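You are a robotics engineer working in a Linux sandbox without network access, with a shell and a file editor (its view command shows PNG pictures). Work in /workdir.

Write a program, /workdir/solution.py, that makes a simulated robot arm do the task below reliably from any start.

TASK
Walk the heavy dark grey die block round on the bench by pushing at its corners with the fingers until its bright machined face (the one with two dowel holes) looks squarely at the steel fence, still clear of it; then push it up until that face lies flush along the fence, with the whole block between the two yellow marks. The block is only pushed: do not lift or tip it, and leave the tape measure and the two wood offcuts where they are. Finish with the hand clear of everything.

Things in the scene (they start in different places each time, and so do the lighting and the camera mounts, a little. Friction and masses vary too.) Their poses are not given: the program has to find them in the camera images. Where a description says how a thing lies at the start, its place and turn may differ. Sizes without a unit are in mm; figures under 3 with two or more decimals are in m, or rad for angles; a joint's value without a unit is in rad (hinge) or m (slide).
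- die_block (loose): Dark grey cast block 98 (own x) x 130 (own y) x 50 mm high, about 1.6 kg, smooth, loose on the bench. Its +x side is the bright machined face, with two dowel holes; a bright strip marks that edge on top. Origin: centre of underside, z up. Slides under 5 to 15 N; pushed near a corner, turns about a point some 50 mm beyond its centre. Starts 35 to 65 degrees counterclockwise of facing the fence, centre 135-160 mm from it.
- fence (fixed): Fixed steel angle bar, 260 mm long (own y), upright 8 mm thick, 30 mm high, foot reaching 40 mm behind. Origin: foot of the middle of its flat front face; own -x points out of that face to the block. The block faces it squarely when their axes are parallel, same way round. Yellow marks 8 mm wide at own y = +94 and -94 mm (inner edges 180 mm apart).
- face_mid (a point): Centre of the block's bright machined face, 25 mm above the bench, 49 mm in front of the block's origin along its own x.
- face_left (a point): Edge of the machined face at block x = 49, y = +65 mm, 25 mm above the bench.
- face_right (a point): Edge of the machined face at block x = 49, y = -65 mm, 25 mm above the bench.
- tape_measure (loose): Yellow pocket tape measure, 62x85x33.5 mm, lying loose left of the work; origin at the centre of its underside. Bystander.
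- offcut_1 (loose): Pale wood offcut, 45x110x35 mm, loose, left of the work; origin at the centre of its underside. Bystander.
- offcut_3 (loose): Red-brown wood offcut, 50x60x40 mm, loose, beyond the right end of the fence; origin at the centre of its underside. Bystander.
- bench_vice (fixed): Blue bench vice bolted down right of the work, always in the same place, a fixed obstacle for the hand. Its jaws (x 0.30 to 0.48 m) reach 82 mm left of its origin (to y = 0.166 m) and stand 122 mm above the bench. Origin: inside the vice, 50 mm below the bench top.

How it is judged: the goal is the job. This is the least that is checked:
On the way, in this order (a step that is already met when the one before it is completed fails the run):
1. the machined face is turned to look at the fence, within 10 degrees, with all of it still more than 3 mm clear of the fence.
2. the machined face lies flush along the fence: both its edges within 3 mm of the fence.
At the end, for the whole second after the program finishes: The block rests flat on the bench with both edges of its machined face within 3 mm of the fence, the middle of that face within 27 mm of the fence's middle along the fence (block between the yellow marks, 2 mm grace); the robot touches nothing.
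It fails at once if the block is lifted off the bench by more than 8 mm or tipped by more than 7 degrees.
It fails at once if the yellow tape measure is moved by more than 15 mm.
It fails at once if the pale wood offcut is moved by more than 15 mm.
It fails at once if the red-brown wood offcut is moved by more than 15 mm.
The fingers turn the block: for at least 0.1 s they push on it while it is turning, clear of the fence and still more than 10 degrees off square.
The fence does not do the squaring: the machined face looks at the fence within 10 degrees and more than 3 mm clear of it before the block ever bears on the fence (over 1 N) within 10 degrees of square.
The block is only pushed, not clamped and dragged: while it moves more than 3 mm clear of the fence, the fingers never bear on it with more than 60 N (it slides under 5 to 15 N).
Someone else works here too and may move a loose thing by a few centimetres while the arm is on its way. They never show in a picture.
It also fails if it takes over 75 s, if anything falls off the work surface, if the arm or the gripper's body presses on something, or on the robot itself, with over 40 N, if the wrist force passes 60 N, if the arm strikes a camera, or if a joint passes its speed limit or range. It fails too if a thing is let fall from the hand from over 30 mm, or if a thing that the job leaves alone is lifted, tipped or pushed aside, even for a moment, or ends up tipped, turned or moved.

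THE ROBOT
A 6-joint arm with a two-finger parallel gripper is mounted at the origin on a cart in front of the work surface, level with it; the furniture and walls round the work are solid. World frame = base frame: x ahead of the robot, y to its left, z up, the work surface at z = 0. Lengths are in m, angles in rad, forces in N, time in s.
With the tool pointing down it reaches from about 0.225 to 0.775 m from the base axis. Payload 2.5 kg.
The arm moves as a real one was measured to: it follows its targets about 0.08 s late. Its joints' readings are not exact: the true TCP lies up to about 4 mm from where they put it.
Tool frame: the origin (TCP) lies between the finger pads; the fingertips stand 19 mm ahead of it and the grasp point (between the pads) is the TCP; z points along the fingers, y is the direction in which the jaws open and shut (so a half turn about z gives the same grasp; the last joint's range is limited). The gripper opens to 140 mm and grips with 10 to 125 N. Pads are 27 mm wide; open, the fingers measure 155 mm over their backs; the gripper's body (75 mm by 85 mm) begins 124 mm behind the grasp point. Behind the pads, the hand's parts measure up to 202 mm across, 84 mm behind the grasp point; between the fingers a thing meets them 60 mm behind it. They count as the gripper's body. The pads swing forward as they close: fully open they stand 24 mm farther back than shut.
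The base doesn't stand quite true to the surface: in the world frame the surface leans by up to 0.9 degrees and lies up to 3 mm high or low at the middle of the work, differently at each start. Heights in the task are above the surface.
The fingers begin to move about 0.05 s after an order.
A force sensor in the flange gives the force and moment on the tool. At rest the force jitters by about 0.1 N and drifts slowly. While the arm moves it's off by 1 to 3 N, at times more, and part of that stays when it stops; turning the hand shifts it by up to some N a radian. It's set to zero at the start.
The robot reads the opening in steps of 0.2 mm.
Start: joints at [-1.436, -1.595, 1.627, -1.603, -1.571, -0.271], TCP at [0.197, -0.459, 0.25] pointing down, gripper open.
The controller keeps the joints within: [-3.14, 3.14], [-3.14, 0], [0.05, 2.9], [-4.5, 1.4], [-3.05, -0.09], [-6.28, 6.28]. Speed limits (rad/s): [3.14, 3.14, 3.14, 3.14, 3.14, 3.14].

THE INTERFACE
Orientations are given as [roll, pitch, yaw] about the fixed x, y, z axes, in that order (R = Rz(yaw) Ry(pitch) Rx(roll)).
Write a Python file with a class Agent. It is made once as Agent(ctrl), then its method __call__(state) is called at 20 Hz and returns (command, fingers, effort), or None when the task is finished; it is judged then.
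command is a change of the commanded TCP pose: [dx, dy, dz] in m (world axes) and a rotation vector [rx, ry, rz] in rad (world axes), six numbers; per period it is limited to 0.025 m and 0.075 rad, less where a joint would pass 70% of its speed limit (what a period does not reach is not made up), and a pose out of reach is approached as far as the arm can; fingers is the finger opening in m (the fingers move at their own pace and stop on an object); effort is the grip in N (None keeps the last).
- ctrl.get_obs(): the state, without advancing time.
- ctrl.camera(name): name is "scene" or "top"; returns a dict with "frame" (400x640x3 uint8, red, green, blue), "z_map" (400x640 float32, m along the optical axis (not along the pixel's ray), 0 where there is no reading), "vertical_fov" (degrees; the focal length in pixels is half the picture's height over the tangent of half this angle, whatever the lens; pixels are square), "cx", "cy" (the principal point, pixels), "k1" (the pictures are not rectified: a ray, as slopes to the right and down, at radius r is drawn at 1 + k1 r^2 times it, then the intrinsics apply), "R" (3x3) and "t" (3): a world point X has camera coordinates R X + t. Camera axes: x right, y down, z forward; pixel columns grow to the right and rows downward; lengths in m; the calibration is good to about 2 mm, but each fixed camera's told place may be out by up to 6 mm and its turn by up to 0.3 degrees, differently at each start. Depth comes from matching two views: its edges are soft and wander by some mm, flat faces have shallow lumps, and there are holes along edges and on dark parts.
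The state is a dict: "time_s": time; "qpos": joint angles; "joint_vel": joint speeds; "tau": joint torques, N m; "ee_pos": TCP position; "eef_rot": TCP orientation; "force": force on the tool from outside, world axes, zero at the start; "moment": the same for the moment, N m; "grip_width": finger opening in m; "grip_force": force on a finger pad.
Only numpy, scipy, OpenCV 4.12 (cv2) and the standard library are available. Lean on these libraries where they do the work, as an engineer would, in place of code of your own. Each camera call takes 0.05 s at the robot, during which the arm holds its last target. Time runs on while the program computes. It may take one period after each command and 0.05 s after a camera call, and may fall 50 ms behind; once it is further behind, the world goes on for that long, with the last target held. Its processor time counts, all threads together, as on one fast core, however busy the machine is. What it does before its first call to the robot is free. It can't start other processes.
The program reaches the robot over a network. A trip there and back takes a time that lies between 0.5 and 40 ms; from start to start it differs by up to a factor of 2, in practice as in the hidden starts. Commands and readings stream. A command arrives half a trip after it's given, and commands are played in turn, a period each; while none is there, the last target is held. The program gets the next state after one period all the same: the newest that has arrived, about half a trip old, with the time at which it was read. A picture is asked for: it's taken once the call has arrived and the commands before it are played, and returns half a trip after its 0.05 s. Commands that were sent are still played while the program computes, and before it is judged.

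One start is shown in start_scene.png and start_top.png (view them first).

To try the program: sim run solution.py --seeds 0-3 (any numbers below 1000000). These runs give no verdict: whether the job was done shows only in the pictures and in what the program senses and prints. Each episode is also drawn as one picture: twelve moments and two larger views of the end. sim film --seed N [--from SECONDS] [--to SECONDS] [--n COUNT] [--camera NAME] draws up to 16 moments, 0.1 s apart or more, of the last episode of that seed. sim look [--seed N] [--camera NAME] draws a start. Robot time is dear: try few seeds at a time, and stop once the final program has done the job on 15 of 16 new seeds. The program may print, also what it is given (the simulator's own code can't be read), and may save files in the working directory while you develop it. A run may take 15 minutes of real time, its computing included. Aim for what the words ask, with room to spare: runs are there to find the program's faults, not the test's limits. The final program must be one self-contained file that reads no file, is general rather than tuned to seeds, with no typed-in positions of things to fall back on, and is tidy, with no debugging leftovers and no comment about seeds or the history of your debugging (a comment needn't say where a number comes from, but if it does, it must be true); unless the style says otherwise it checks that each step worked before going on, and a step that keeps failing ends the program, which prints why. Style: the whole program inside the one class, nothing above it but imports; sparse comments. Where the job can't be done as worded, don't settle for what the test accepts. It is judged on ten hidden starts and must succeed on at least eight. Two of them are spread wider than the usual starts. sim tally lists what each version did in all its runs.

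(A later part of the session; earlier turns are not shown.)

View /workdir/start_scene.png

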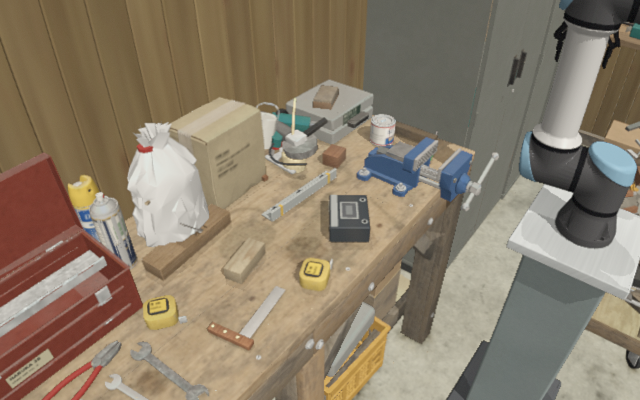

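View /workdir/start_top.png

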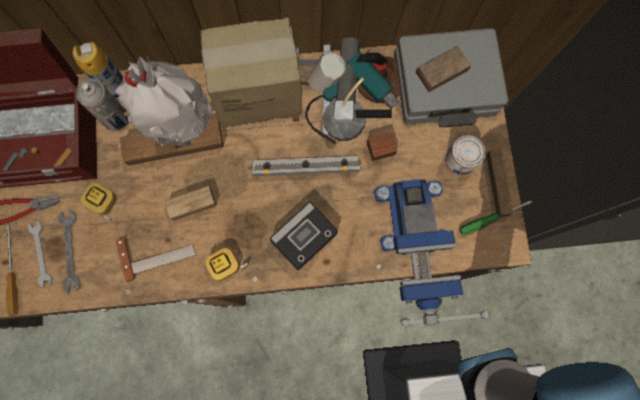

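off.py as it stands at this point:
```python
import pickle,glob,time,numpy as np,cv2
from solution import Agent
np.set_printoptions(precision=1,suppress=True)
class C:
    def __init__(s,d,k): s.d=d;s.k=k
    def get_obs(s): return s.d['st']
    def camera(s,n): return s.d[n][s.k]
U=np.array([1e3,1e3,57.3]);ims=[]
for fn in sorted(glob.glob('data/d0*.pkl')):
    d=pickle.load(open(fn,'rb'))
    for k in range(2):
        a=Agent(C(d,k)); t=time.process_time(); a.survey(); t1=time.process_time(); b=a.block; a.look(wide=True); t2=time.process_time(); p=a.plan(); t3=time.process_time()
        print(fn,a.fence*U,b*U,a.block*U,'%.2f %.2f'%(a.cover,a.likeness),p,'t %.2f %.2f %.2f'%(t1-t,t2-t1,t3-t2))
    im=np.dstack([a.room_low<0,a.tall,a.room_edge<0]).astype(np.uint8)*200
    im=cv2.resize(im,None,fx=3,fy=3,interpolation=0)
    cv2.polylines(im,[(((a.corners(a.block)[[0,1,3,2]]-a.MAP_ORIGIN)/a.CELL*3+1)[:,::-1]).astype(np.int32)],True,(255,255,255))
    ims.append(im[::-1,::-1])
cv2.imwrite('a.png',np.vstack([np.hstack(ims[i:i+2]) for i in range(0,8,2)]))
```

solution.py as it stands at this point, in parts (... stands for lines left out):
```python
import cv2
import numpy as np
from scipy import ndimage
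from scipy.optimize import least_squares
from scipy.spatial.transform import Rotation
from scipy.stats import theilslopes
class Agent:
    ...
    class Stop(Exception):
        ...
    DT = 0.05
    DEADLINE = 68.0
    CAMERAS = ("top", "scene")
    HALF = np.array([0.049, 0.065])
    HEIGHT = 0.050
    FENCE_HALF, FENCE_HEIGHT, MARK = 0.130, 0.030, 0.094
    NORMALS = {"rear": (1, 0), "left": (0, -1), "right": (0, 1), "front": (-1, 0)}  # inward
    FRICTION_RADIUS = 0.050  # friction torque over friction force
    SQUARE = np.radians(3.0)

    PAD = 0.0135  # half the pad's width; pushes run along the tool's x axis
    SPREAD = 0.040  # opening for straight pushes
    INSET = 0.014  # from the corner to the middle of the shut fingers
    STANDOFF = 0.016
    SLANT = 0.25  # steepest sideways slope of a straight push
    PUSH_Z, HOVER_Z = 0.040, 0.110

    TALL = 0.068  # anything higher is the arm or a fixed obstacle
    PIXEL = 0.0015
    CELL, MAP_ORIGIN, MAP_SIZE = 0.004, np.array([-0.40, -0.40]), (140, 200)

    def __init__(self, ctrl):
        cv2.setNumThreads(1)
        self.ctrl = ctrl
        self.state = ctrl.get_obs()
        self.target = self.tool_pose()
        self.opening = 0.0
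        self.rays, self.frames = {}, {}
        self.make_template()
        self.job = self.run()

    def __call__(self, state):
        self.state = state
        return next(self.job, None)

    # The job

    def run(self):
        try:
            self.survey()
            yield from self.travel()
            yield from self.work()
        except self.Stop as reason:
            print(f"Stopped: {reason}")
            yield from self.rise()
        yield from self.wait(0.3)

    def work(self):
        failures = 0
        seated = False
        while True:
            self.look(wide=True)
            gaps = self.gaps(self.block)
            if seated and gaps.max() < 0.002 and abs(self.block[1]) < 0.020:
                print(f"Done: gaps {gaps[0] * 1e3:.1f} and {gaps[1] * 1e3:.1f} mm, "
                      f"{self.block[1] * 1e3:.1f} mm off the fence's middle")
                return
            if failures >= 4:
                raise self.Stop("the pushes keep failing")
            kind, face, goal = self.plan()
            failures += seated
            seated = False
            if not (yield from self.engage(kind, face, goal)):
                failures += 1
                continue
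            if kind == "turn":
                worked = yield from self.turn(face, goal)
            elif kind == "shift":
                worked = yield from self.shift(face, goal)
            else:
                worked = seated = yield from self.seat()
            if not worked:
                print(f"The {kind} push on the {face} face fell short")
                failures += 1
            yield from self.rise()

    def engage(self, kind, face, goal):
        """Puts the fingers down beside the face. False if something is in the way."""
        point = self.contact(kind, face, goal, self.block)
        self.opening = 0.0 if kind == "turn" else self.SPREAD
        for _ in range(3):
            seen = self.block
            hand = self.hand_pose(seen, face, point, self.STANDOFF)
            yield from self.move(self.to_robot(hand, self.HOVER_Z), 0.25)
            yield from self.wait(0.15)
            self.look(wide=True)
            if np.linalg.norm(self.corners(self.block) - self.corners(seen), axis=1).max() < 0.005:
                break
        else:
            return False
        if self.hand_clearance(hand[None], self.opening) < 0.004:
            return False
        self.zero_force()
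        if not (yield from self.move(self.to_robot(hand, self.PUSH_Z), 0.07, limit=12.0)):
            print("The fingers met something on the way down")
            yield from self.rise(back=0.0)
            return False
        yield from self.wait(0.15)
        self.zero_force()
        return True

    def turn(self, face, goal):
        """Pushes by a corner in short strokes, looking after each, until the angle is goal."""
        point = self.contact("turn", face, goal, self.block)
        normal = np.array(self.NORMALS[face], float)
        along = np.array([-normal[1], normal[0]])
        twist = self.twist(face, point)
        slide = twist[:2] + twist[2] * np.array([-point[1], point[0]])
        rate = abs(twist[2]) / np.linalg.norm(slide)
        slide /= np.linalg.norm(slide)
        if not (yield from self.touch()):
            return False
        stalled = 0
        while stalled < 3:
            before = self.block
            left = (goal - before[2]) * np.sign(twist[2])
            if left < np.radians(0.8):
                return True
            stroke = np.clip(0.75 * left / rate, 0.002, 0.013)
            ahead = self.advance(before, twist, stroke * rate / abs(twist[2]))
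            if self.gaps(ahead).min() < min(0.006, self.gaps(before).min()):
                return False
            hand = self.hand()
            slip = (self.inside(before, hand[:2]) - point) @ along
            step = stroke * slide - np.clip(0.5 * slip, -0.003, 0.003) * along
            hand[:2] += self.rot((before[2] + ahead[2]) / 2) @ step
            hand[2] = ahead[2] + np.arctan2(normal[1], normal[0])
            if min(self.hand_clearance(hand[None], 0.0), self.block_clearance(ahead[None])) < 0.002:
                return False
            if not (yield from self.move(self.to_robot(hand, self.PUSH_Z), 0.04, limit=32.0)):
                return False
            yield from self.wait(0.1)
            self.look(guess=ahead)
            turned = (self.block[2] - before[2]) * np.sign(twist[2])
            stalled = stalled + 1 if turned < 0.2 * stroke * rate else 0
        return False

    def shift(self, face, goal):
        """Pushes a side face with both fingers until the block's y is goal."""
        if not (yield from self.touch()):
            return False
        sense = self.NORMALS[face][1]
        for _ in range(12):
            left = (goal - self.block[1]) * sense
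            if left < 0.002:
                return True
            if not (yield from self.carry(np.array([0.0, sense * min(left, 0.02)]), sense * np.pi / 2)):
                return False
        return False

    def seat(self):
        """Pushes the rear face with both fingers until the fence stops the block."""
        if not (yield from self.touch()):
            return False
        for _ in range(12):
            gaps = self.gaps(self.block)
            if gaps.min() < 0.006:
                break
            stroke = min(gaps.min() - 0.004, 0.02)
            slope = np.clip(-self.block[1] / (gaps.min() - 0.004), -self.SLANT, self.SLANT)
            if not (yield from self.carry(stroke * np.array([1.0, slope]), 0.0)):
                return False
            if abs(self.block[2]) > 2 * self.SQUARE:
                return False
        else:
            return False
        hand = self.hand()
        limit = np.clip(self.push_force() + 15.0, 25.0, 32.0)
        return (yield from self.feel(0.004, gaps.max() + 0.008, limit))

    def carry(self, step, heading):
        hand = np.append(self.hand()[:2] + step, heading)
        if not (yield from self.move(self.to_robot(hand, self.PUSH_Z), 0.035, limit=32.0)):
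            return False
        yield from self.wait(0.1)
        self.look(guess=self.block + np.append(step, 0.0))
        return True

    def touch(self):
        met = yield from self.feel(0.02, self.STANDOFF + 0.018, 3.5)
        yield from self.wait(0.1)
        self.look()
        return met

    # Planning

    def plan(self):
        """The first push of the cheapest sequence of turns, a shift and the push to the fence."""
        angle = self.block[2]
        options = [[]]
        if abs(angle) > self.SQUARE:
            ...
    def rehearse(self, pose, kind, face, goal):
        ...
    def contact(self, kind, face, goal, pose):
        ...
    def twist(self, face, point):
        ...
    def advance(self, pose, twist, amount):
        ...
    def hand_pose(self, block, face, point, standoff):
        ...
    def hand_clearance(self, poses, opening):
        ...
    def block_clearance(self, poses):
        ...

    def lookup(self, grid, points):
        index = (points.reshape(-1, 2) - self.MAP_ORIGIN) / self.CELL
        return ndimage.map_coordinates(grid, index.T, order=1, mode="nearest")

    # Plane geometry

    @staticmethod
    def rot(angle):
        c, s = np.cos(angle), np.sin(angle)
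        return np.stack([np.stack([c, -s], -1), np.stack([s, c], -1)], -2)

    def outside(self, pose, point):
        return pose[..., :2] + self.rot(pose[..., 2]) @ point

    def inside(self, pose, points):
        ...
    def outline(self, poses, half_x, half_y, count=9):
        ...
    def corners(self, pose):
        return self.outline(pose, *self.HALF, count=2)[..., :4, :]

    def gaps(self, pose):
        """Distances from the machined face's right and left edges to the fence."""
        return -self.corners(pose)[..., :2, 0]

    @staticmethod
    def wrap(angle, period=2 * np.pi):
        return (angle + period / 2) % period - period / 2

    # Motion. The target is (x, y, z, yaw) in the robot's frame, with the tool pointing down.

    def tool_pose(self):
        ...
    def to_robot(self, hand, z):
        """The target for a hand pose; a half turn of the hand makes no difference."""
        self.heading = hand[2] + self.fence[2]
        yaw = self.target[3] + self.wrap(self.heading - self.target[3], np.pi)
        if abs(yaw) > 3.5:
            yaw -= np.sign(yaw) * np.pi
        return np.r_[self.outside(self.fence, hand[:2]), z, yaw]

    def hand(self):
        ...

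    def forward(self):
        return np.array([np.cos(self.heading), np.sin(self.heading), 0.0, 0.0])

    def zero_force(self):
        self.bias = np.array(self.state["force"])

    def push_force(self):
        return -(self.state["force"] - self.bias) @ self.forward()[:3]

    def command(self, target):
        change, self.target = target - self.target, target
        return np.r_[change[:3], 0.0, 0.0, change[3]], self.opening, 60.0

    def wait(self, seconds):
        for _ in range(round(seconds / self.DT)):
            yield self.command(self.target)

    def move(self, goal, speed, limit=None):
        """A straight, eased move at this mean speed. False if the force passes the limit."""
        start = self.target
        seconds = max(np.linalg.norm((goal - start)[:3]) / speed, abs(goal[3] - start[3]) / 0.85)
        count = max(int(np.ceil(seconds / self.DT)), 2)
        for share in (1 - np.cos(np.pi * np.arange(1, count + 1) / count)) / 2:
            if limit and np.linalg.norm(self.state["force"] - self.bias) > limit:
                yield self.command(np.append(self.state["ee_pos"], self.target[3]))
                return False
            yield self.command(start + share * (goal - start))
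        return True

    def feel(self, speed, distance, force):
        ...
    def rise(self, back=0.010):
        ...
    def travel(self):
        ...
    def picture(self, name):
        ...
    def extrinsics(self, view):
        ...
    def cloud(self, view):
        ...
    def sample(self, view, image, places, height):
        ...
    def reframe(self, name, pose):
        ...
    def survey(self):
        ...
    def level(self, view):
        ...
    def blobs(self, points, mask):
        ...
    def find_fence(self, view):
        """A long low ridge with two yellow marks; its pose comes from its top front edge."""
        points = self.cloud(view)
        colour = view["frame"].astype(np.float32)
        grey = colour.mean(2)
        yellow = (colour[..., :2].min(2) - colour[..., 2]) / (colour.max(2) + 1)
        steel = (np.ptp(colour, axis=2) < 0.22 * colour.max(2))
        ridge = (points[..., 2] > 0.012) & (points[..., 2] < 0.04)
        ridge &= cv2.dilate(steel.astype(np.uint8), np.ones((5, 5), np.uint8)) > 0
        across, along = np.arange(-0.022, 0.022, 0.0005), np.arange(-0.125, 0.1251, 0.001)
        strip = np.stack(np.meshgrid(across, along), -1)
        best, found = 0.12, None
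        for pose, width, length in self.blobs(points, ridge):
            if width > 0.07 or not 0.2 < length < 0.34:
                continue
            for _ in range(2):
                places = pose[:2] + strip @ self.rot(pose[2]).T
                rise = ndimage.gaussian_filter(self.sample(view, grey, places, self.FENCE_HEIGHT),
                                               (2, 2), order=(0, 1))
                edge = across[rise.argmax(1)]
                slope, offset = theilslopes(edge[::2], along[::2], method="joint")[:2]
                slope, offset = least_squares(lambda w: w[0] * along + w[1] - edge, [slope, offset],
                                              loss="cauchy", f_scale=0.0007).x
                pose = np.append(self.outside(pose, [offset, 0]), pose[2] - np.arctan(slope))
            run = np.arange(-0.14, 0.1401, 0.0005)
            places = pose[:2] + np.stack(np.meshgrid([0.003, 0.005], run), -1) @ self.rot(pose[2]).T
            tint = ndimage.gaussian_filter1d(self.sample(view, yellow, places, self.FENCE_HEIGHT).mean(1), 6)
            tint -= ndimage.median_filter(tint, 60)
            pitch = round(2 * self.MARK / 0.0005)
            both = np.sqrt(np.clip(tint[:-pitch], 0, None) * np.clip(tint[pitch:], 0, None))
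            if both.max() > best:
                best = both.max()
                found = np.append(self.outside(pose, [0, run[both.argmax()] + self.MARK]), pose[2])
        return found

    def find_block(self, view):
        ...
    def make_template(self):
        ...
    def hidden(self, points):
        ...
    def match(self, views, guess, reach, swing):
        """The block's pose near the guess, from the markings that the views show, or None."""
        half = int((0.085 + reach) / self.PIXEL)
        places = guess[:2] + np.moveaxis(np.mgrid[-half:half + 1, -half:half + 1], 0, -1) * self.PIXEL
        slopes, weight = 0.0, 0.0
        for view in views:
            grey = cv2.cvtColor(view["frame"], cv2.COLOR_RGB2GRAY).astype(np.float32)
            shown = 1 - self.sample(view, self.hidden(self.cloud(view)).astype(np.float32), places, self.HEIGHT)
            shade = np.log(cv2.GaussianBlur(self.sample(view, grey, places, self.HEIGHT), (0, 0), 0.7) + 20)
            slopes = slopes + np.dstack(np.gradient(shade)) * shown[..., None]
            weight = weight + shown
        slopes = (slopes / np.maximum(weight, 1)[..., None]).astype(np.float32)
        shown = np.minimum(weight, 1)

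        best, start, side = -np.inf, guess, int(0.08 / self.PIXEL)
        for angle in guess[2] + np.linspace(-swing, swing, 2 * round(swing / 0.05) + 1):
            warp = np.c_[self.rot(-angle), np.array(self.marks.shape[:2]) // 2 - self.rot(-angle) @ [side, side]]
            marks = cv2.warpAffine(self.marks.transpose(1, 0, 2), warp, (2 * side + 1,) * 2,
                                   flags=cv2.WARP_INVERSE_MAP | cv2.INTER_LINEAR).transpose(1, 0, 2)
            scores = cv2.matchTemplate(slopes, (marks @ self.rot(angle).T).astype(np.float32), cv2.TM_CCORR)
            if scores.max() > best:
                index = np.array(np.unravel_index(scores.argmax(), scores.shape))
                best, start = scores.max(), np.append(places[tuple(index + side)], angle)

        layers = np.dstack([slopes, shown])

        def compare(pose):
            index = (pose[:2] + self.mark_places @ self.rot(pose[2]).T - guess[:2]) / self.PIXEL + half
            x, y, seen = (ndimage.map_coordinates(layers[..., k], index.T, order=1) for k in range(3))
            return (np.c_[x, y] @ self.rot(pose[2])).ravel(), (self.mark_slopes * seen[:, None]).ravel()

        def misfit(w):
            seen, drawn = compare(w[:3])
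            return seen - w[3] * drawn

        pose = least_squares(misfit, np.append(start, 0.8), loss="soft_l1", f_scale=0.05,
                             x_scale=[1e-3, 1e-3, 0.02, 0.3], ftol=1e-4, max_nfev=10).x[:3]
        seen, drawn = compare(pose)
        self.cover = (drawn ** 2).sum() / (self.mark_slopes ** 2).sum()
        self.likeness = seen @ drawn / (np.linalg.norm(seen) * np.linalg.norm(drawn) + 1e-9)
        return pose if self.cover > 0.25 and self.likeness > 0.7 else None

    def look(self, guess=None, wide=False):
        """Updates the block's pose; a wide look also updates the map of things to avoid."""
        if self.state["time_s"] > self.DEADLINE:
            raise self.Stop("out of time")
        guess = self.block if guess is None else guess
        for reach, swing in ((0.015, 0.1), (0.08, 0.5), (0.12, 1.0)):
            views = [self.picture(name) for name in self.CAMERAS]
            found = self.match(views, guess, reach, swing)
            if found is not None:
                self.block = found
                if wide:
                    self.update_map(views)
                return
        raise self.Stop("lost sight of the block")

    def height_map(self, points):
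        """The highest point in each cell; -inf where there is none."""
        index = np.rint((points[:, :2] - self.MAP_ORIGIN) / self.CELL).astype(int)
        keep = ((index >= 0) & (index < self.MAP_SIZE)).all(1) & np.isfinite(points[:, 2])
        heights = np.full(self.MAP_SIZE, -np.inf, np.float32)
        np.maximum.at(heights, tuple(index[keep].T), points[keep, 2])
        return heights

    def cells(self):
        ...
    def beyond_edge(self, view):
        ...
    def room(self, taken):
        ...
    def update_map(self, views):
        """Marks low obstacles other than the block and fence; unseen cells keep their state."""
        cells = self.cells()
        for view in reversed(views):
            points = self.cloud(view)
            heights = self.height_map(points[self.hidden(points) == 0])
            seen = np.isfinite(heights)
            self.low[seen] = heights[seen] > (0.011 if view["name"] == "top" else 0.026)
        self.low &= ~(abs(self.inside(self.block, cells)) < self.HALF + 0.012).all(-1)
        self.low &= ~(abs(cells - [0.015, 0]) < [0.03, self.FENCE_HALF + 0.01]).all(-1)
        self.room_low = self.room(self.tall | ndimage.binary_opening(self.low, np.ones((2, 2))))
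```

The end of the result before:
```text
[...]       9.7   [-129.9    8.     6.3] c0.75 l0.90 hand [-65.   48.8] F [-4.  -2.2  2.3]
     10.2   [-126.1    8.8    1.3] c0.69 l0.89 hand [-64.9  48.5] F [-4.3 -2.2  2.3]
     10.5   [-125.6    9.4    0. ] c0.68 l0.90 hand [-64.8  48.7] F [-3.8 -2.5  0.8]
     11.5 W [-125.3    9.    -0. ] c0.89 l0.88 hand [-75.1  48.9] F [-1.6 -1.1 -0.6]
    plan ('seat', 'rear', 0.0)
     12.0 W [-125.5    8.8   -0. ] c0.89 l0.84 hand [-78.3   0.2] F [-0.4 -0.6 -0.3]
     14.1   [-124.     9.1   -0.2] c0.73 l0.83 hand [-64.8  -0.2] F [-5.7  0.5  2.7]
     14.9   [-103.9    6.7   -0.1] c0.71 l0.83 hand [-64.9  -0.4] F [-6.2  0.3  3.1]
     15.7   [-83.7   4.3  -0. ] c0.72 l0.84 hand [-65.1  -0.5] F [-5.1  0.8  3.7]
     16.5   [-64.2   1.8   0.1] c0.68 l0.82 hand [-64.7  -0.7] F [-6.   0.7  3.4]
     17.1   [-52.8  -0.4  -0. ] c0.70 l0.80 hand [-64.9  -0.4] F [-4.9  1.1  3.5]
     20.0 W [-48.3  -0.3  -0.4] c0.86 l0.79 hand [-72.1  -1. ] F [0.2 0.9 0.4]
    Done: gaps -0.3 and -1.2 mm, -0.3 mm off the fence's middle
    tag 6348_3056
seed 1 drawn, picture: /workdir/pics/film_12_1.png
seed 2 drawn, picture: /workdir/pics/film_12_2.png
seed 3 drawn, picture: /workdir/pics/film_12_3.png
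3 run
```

```bash
cd /workdir; cat > insp.py <<'E'
import pickle,glob,sys,numpy as np,cv2
from solution import Agent
a=Agent.__new__(Agent)
rows=[]
for fn in sys.argv[1:]:
    d=pickle.load(open(fn,'rb'))
    im=np.full((300,1600,3),255,np.uint8)
    t=np.array([l[0]['time_s'] for l in d['log']]);F=np.array([l[0]['force']-l[2] for l in d['log']]);h=np.array([l[3] for l in d['log']])
    f=-(F[:,0]*np.cos(h)+F[:,1]*np.sin(h)); z=np.array([l[0]['ee_pos'][2] for l in d['log']])
    for y in range(-10,41,5): cv2.line(im,(0,230-y*6),(1600,230-y*6),(220,220,220) if y else (0,0,0))
    for v,c in((f,(0,0,255)),(F[:,2],(255,0,0)),(z*100,(0,160,0)),(np.linalg.norm(F,axis=1),(150,150,150))):
        cv2.polylines(im,[np.c_[t/t[-1]*1600,230-v*6].astype(np.int32)],False,c)
    rows.append(im); ms=[]
    for tt,m,b in d['maps'][:1]+d['maps'][1:][-3:]:
        i=cv2.resize(np.dstack([m,d['maps'][0][1],m]).astype(np.uint8)*200,None,fx=2,fy=2,interpolation=0)
        cv2.polylines(i,[(((a.corners(b)[[0,1,3,2]]-a.MAP_ORIGIN)/a.CELL*2+1)[:,::-1]).astype(np.int32)],True,(0,255,255)); ms.append(i[::-1,::-1])
    rows.append(np.hstack(ms))
    k=f.argmax(); print(fn,np.round(f[k-14:k+6],1))
cv2.imwrite('a.png',np.vstack(rows))
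E
python3 insp.py data/r*.pkl
```

View /workdir/a.png

View /workdir/pics/film_12_3.png

```text
data/r6348_3056.pkl [ 5.3  5.4  6.5  7.9  9.1 10.4 11.7 13.3 15.1 16.2 17.9 20.5 21.7 23.3
 25.4 24.7 16.3  0.2 -0.4  0.2]
data/r6552_3608.pkl [ 4.5  4.3  6.2  7.2  9.1 10.7 12.2 13.9 15.7 17.2 19.3 21.3 23.  24.4
 26.4 25.6 12.8 -0.7  0.6  1.5]
data/r6661_3045.pkl [ 6.4  6.   6.2  9.1 10.4 12.  13.6 15.4 16.9 18.9 20.4 22.5 24.  25.9
 27.1 19.8  1.5 -0.7 -0.9 -0.2]
```

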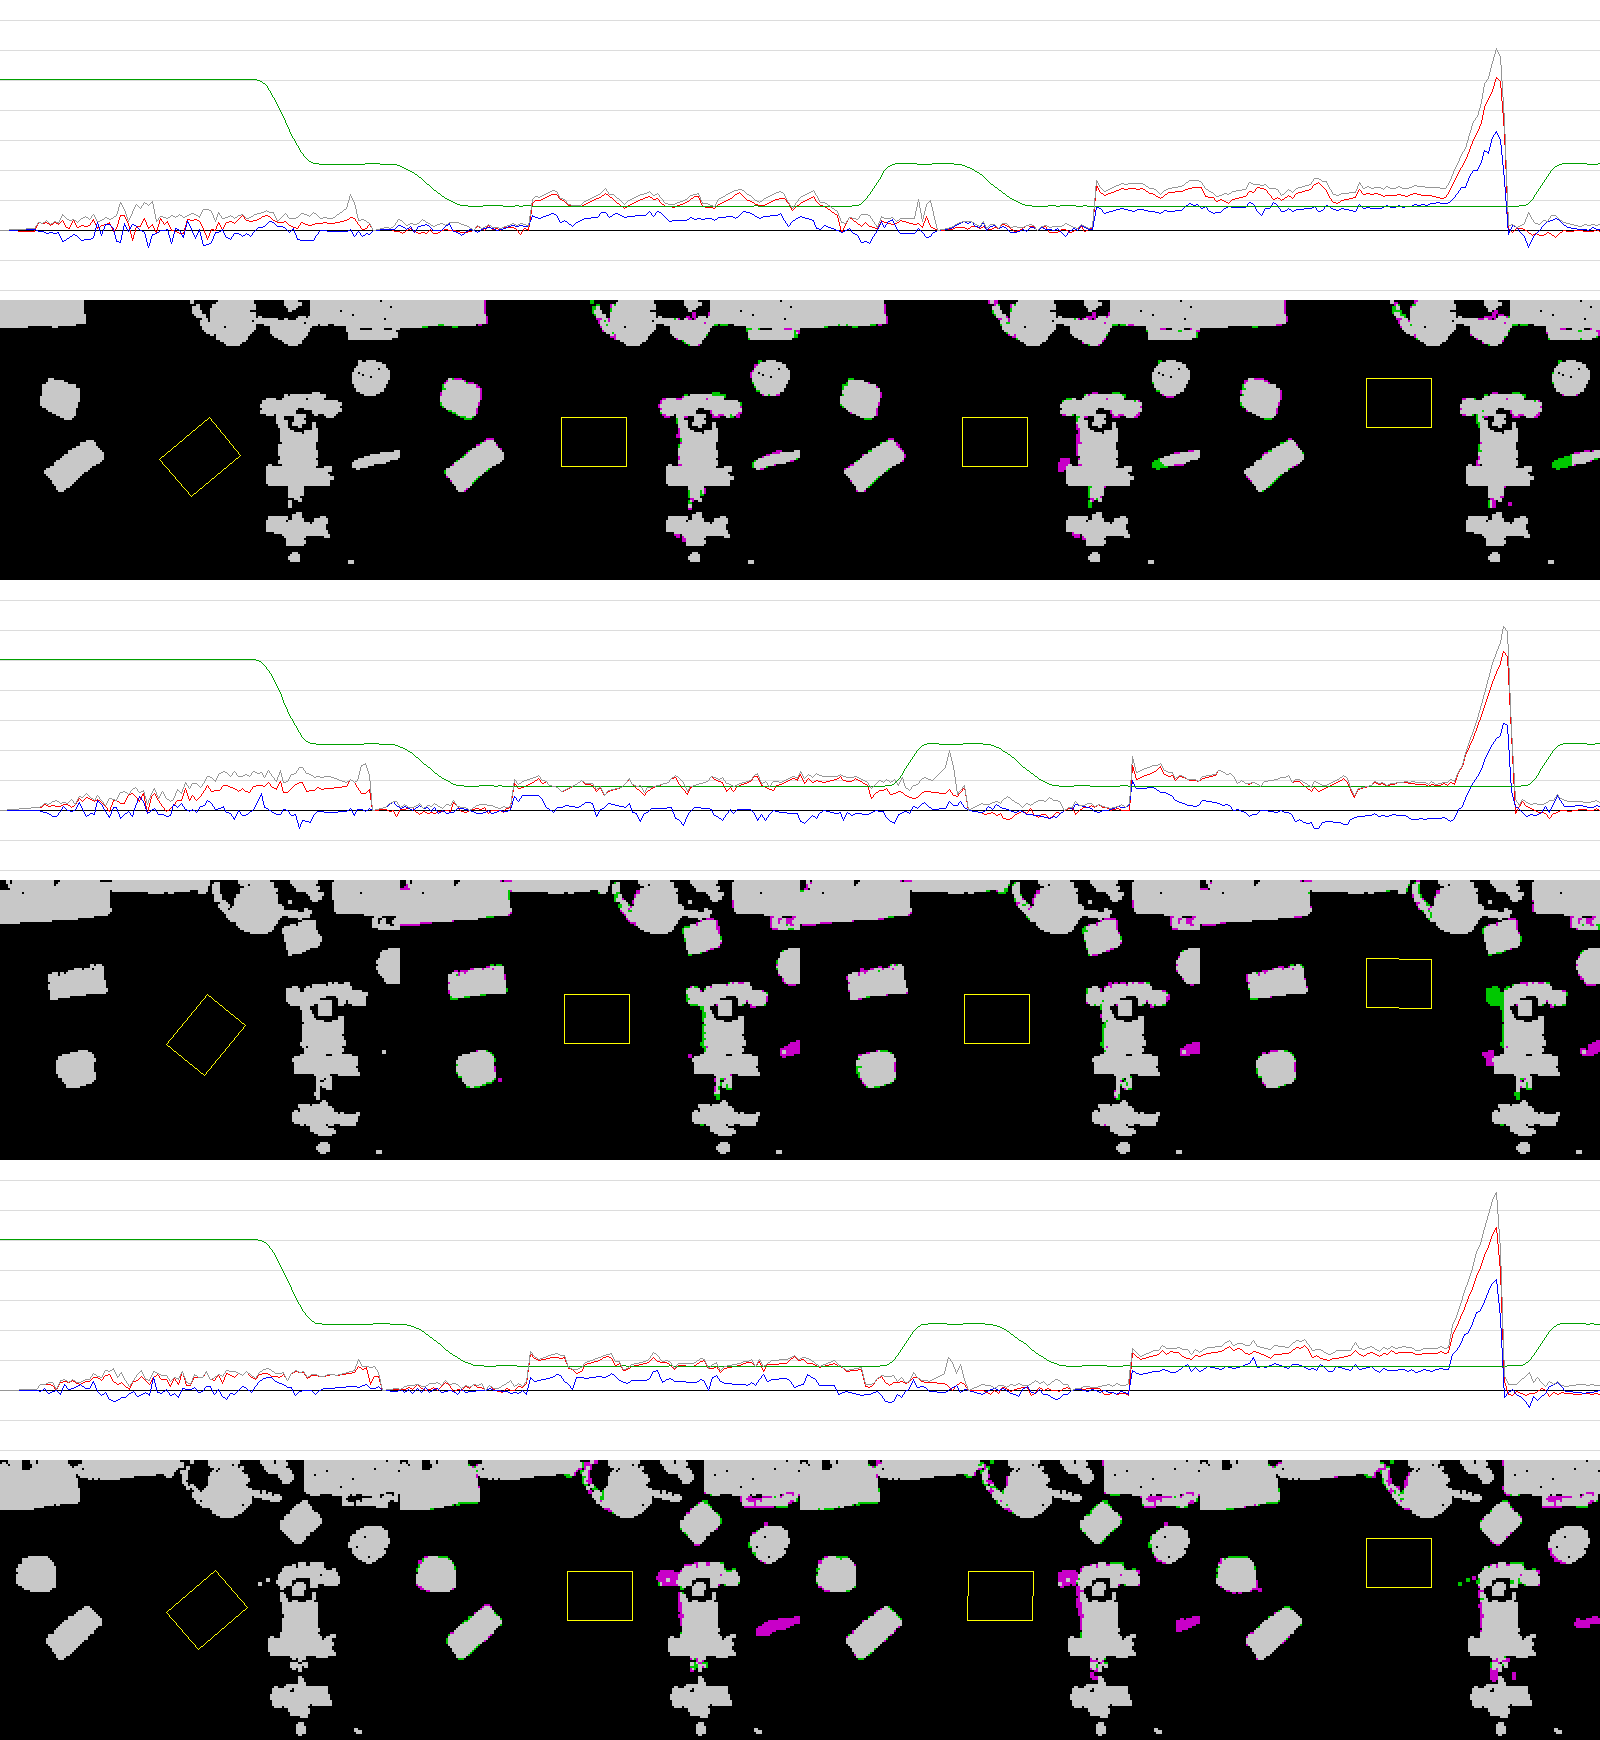

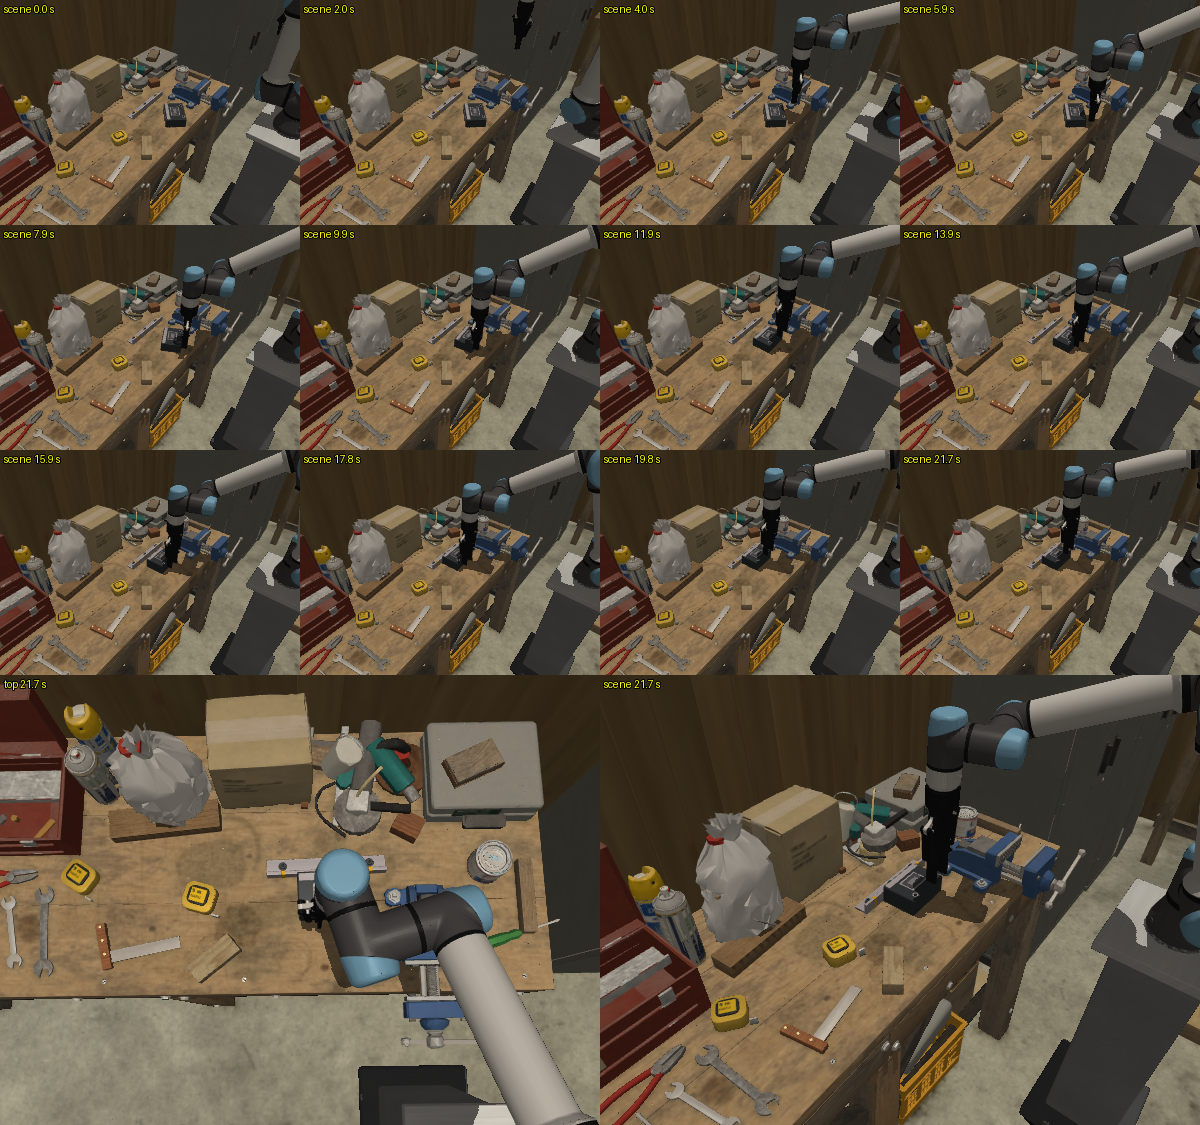

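```bash
cd /workdir; python3 - <<'E'
s=open('solution.py').read()
def rep(a,b):
    global s
    assert s.count(a)==1,(s.count(a),a)
    s=s.replace(a,b)
def between(a,b,new):
    global s
    i=s.index(a);j=s.index(b,i); s=s[:i]+new+s[j:]
rep("PUSH_Z, HOVER_Z = 0.040, 0.110","PUSH_Z, BRINK_Z, HOVER_Z, CLEAR_Z = 0.040, 0.084, 0.110, 0.180")
between("    def run(self):","    def turn(self",'''    def run(self):
        try:
            self.survey()
            yield from self.travel()
            yield from self.work()
        except self.Stop as reason:
            print(f"Stopped: {reason}")
        yield from self.rise(self.CLEAR_Z)

    def work(self):
        failures = 0
        seated = False
        while True:
            if not self.look(wide=True):
                yield from self.rise(self.CLEAR_Z)
                yield from self.travel()
                if not self.look(wide=True):
                    raise self.Stop("lost sight of the block")
            gaps = self.gaps(self.block)
            if seated and abs(gaps).max() < 0.002 and abs(self.block[1]) < 0.020:
                print(f"Done: gaps {gaps[0] * 1e3:.1f} and {gaps[1] * 1e3:.1f} mm, "
                      f"{self.block[1] * 1e3:.1f} mm off the fence's middle")
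                return
            if seated:
                print("The block met the fence but is not flush between the marks")
                failures += 1
            if failures >= 5:
                raise self.Stop("the pushes keep failing")
            kind, face, goal = self.plan()
            push = {"turn": self.turn, "shift": self.shift, "seat": self.seat}[kind]
            worked = (yield from self.engage(kind, face, goal)) and (yield from push(face, goal))
            seated = worked and kind == "seat"
            if not worked:
                print(f"Broke off the {kind} push on the {face} face")
                failures += 1
            yield from self.rise(self.HOVER_Z)

    def engage(self, kind, face, goal):
        """Brings the fingers to the face. False if the block has moved or something is in the way."""
        seen = self.block
        self.opening = 0.0 if kind == "turn" else self.SPREAD
        hand = self.hand_pose(seen, face, self.contact(kind, face, goal, seen), self.STANDOFF)
        above = self.to_robot(hand, self.target[2])
        if abs(above[3]) > 3.5:  # leaves the last joint room for the push
            above[3] -= np.sign(above[3]) * np.pi
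        yield from self.move(above, 0.2)
        yield from self.move(self.to_robot(hand, self.HOVER_Z), 0.15)
        yield from self.wait(0.15)
        if not self.look(wide=True) or self.moved(seen) > 0.005:
            return False
        if self.hand_clearance(hand[None], self.opening) < 0.003:
            return False
        yield from self.move(self.to_robot(hand, self.BRINK_Z), 0.08)
        yield from self.wait(0.15)
        self.zero_force()
        if (yield from self.feel(np.array([0, 0, -1.0, 0]), 0.02, self.BRINK_Z - self.PUSH_Z, 8.0)):
            yield from self.move(self.to_robot(hand, self.HOVER_Z), 0.1)
            return False
        yield from self.wait(0.15)
        self.zero_force()
        if not self.look() or self.moved(seen) > 0.005:
            return False
        return (yield from self.touch())

    def touch(self):
        """Advances until the block gives way or is felt to stand against the fence."""
        seen, start = self.block, self.target
        yield from self.feel(self.forward(), 0.02, self.STANDOFF, 3.5)
        while np.linalg.norm(self.target - start) < self.STANDOFF + 0.018:
            yield from self.wait(0.1)
            if not self.look():
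                return False
            if self.moved(seen) > 0.0012 or (yield from self.feel(self.forward(), 0.01, 0.003, 18.0)):
                return True
        return False

''')
rep('''        if not (yield from self.touch()):
            return False
        stalled''','''        stalled''')
rep('''            if not (yield from self.move(self.to_robot(hand, self.PUSH_Z), 0.04, limit=32.0)):
                return False
            yield from self.wait(0.1)
            self.look(guess=ahead)
''','''            if not (yield from self.stroke(hand, ahead)):
                return False
''')
between("    def shift(self","    # Planning",'''    def shift(self, face, goal):
        """Pushes a side face with both fingers until the block's y is goal."""
        sense = self.NORMALS[face][1]
        for _ in range(12):
            left = (goal - self.block[1]) * sense
            if left < 0.002:
                return True
            if not (yield from self.carry(np.array([0.0, sense * min(left, 0.02)]), face)):
                return False
        return False

    def seat(self, face, goal):
        """Pushes with both fingers, steering the block's y to goal, until the fence stops it."""
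        for _ in range(12):
            gaps = self.gaps(self.block)
            if gaps.min() < 0.006:
                force = np.clip(self.resistance(self.forward()) + 15.0, 25.0, 32.0)
                return (yield from self.feel(self.forward(), 0.004, gaps.max() + 0.008, force))
            run = gaps.min() - 0.004
            slope = np.clip((goal - self.block[1]) / run, -self.SLANT, self.SLANT)
            if not (yield from self.carry(min(run, 0.02) * np.array([1.0, slope]), face)):
                return False
        return False

    def carry(self, step, face):
        """One stroke of a straight push. False unless the block stays square."""
        hand = np.append(self.hand()[:2] + step, np.arctan2(*self.NORMALS[face][::-1]))
        done = yield from self.stroke(hand, self.block + np.append(step, 0.0))
        return done and abs(self.block[2]) < 2 * self.SQUARE

    def stroke(self, hand, expected):
        if min(self.hand_clearance(hand[None], self.opening), self.block_clearance(expected[None])) < 0.002:
            return False
        if not (yield from self.move(self.to_robot(hand, self.PUSH_Z), 0.03, limit=32.0)):
            return False
        yield from self.wait(0.1)
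        return self.look(expected)

''')
rep('''            if min(self.hand_clearance(hand[None], 0.0), self.block_clearance(ahead[None])) < 0.002:
                return False
''','')
rep("            stroke = np.clip(0.75","            length = np.clip(0.75")
rep("twist, stroke * rate","twist, length * rate");rep("step = stroke * slide","step = length * slide");rep("0.2 * stroke * rate","0.2 * length * rate")
rep('''        if abs(yaw) > 3.5:
            yaw -= np.sign(yaw) * np.pi
''','')
between("    def push_force","    def command",'''    def resistance(self, direction):
        return -(self.state["force"] - self.bias) @ direction[:3]

''')
between("    def feel(","    # Vision.",'''    def feel(self, direction, speed, distance, force):
        """Creeps along the direction until it meets this force. False if it never does."""
        for _ in range(round(distance / (speed * self.DT))):
            if self.resistance(direction) > force:
                return True
            yield self.command(self.target + speed * self.DT * direction)
        return False

    def rise(self, z):
        """Backs off the block if the fingers are down, then goes up to z."""
        if self.target[2] < self.BRINK_Z:
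            yield from self.move(self.target - 0.010 * self.forward(), 0.05)
        yield from self.move(np.r_[self.target[:2], max(z, self.target[2]), self.target[3]], 0.15)
        yield from self.wait(0.2)

    def travel(self):
        """Swings round the base to a place above and behind the block that leaves it in view."""
        goal = self.to_robot(np.append(self.block[:2] - [0.12, 0.03], self.block[2]), self.target[2])
        start, end = (np.r_[np.hypot(*p[:2]), np.arctan2(p[1], p[0]), p[2:]] for p in (self.target, goal))
        for share in self.ease(max(abs(end[1] - start[1]) / 0.6, abs(end[3] - start[3]) / 0.8, 1.0)):
            radius, bearing, z, yaw = start + share * (end - start)
            yield self.command(np.array([radius * np.cos(bearing), radius * np.sin(bearing), z, yaw]))
        yield from self.move(np.r_[goal[:2], self.CLEAR_Z, goal[3]], 0.2)
        yield from self.wait(0.3)
        if np.linalg.norm(self.tool_pose()[:3] - self.target[:3]) > 0.004:
            raise self.Stop("the arm did not reach the bench")

''')
rep('''        count = max(int(np.ceil(seconds / self.DT)), 2)
        for share in (1 - np.cos(np.pi * np.arange(1, count + 1) / count)) / 2:
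''','''        for share in self.ease(seconds):
''')
rep('''    def move(self''','''    def ease(self, seconds):
        count = max(int(np.ceil(seconds / self.DT)), 2)
        return (1 - np.cos(np.pi * np.arange(1, count + 1) / count)) / 2

    def move(self''')
rep('''    @staticmethod
    def wrap''','''    def moved(self, since):
        return np.linalg.norm(self.corners(self.block) - self.corners(since), axis=1).max()

    @staticmethod
    def wrap''')
between("        steel = ","        across, along",'''        height = cv2.medianBlur(np.nan_to_num(points[..., 2]), 3)
        ridge = cv2.morphologyEx(height, cv2.MORPH_TOPHAT, np.ones((13, 13), np.uint8)) > 0.010
        ridge = ndimage.binary_closing(ridge & (height > 0.012) & (height < 0.04), np.ones((3, 3)))
''')
rep("self.blobs(points, ridge)","self.blobs(points, ridge & np.isfinite(points[..., 2]))")
between("        self.cover =","    def height_map",'''        cover = (drawn ** 2).sum() / (self.mark_slopes ** 2).sum()
        likeness = seen @ drawn / (np.linalg.norm(seen) * np.linalg.norm(drawn) + 1e-9)
        return pose if cover > 0.2 and likeness > 0.62 else None

    def look(self, guess=None, wide=False):
        """Updates the block's pose. A wide look searches farther and renews the obstacle map."""
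        if self.state["time_s"] > self.DEADLINE:
            raise self.Stop("out of time")
        guess = self.block if guess is None else guess
        for reach, swing in ((0.07, 0.4), (0.12, 1.0)) if wide else ((0.015, 0.1), (0.07, 0.4)):
            views = [self.picture(name) for name in self.CAMERAS]
            found = self.match(views, guess, reach, swing)
            if found is not None:
                self.block = found
                if wide:
                    self.update_map(views)
                return True
        return False

''')
rep('''            seen = np.isfinite(heights)
            self.low[seen] = heights[seen] > (0.011 if view["name"] == "top" else 0.026)
''','''            free, taken = (0.011, 0.011) if view["name"] == "top" else (0.007, 0.026)
            self.low[np.isfinite(heights) & (heights < free)] = False
            self.low[heights > taken] = True
''')
rep("        self.opening = 0.0\n        self.rays","        self.opening = self.heading = 0.0\n        self.bias = np.zeros(3)\n        self.rays")
open('solution.py','w').write(s)
w=open('wrap.txt').read()
w=w.replace("        super().look(guess, wide)\n","        ok = super().look(guess, wide)\n").replace("getattr(s, 'bias', 0))\n","getattr(s, 'bias', 0))\n        return ok\n")
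open('wrap.txt','w').write(w)
E
cat > mk.sh <<'E'
sed 's/^        return pose if cover/        self.cover, self.likeness = cover, likeness\n&/' solution.py | cat - wrap.txt $1 > dbg.py
E
cat > off2.py <<'E'
import pickle,glob,time,numpy as np,collections
from solution import Agent
np.set_printoptions(precision=1,suppress=True)
class C:
    def __init__(s,d,k): s.d=d;s.k=k
    def get_obs(s): return s.d['st']
    def camera(s,n): return s.d[n][s.k]
U=np.array([1e3,1e3,57.3]);rng=np.random.default_rng(0);cnt=collections.Counter();ends=[]
for fn in sorted(glob.glob('data/d0*.pkl')):
    d=pickle.load(open(fn,'rb'))
    for k in range(3):
        a=Agent(C(d,k)); a.survey()
    print(fn,a.fence*U,a.block*U); b0=a.block
    for i in range(30):
        t=rng.uniform(0,6.28); p0=b0+[.04*np.cos(t),.04*np.sin(t),rng.uniform(-.3,.3)]
        if a.block_clearance(p0[None])<.003: continue
        a.block=p0; seq=[]
        try:
            for _ in range(6):
                p=a.plan(); seq.append(p[0][:2]+p[1][:2]); a.block=a.rehearse(a.block,*p)[0]
                if p[0]=='seat': break
            ends.append(a.block[1])
            if abs(a.block[1])>.018: print('  off',p0*U,seq,a.block*U)
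        except a.Stop: print('  fail',p0*U,seq,a.block*U,'clear %.0f gap %.0f'%(a.block_clearance(p0[None])*1e3,a.gaps(p0).min()*1e3)); seq=['fail']
        cnt[tuple(seq)]+=1
print(cnt,np.abs(ends).max())
E
OMP_NUM_THREADS=1 python3 off2.py
```

```text
data/d00_876.pkl [666.2 304.5  -0.7] [-142.2  -15.9   41. ]
  off [-126.2  -52.5   24. ] ['ture', 'sere'] [-49.  -32.9   0. ]
  off [-117.2  -47.2   25. ] ['ture', 'sere'] [-49.  -29.5   0. ]
  off [-147.3  -55.5   29.9] ['ture', 'sere'] [-49.  -28.7   0. ]
  fail [-116.1  -46.2   42.5] [] [-116.1  -46.2   42.5] clear 4 gap 36
  off [-161.4  -50.9   46.1] ['tule', 'ture', 'sere'] [-49.  -28.5   0. ]
  off [-158.   -52.6   46.2] ['tufr', 'ture', 'sere'] [-49.  -26.3   0. ]
  off [-157.3  -52.9   37.2] ['ture', 'sere'] [-49.  -20.6   0. ]
  off [-133.   -54.8   32.1] ['ture', 'sere'] [-49.  -30.8   0. ]
  off [-113.7  -44.    25.9] ['ture', 'sere'] [-49.  -26.9   0. ]
data/d01_875.pkl [655.2 360.6   0.9] [-152.7  -13.6   50.4]
data/d02_873.pkl [627.7 316.2  11.2] [-134.2    7.4   55.5]
  fail [-119.6  -29.8   57.6] [] [-119.6  -29.8   57.6] clear 16 gap 38
  fail [-127.8  -32.1   48.9] [] [-127.8  -32.1   48.9] clear 23 gap 47
  fail [-154.   -27.3   71.3] [] [-154.   -27.3   71.3] clear 32 gap 77
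data/d03_874.pkl [634.9 305.5   2. ] [-156.8   -2.6   39.7]
data/d04_912.pkl [631.8 332.3  -4.9] [-157.2   -4.7   36.3]
data/d05_915.pkl [657.3 327.6  -2.8] [-134.7    5.    44.8]
data/d06_909.pkl [640.  327.3  -0. ] [-135.1   -6.    50.5]
  off [-117.5  -42.    39.4] ['ture', 'sere'] [-49.  -18.6   0. ]
  off [-135.6  -46.    36.3] ['ture', 'sere'] [-49.  -19.6   0. ]
data/d07_918.pkl [644.4 350.7  -6.2] [-151.9   14.7   59.4]
Counter({('ture', 'sere'): 120, ('tule', 'sere'): 43, ('ture', 'shle', 'sere'): 18, ('tule', 'ture', 'sere'): 9, ('turi', 'shle', 'sere'): 9, ('tufr', 'sere'): 8, ('ture', 'tule', 'sere'): 7, ('turi', 'tule', 'sere'): 6, ('fail',): 4, ('ture', 'shri', 'sere'): 4, ('turi', 'sere'): 3, ('tufr', 'ture', 'sere'): 1, ('turi', 'ture', 'sere'): 1, ('turi', 'tule', 'ture', 'sere'): 1, ('tule', 'tufr', 'sere'): 1, ('turi', 'tufr', 'sere'): 1}) 0.03290076542582514
```

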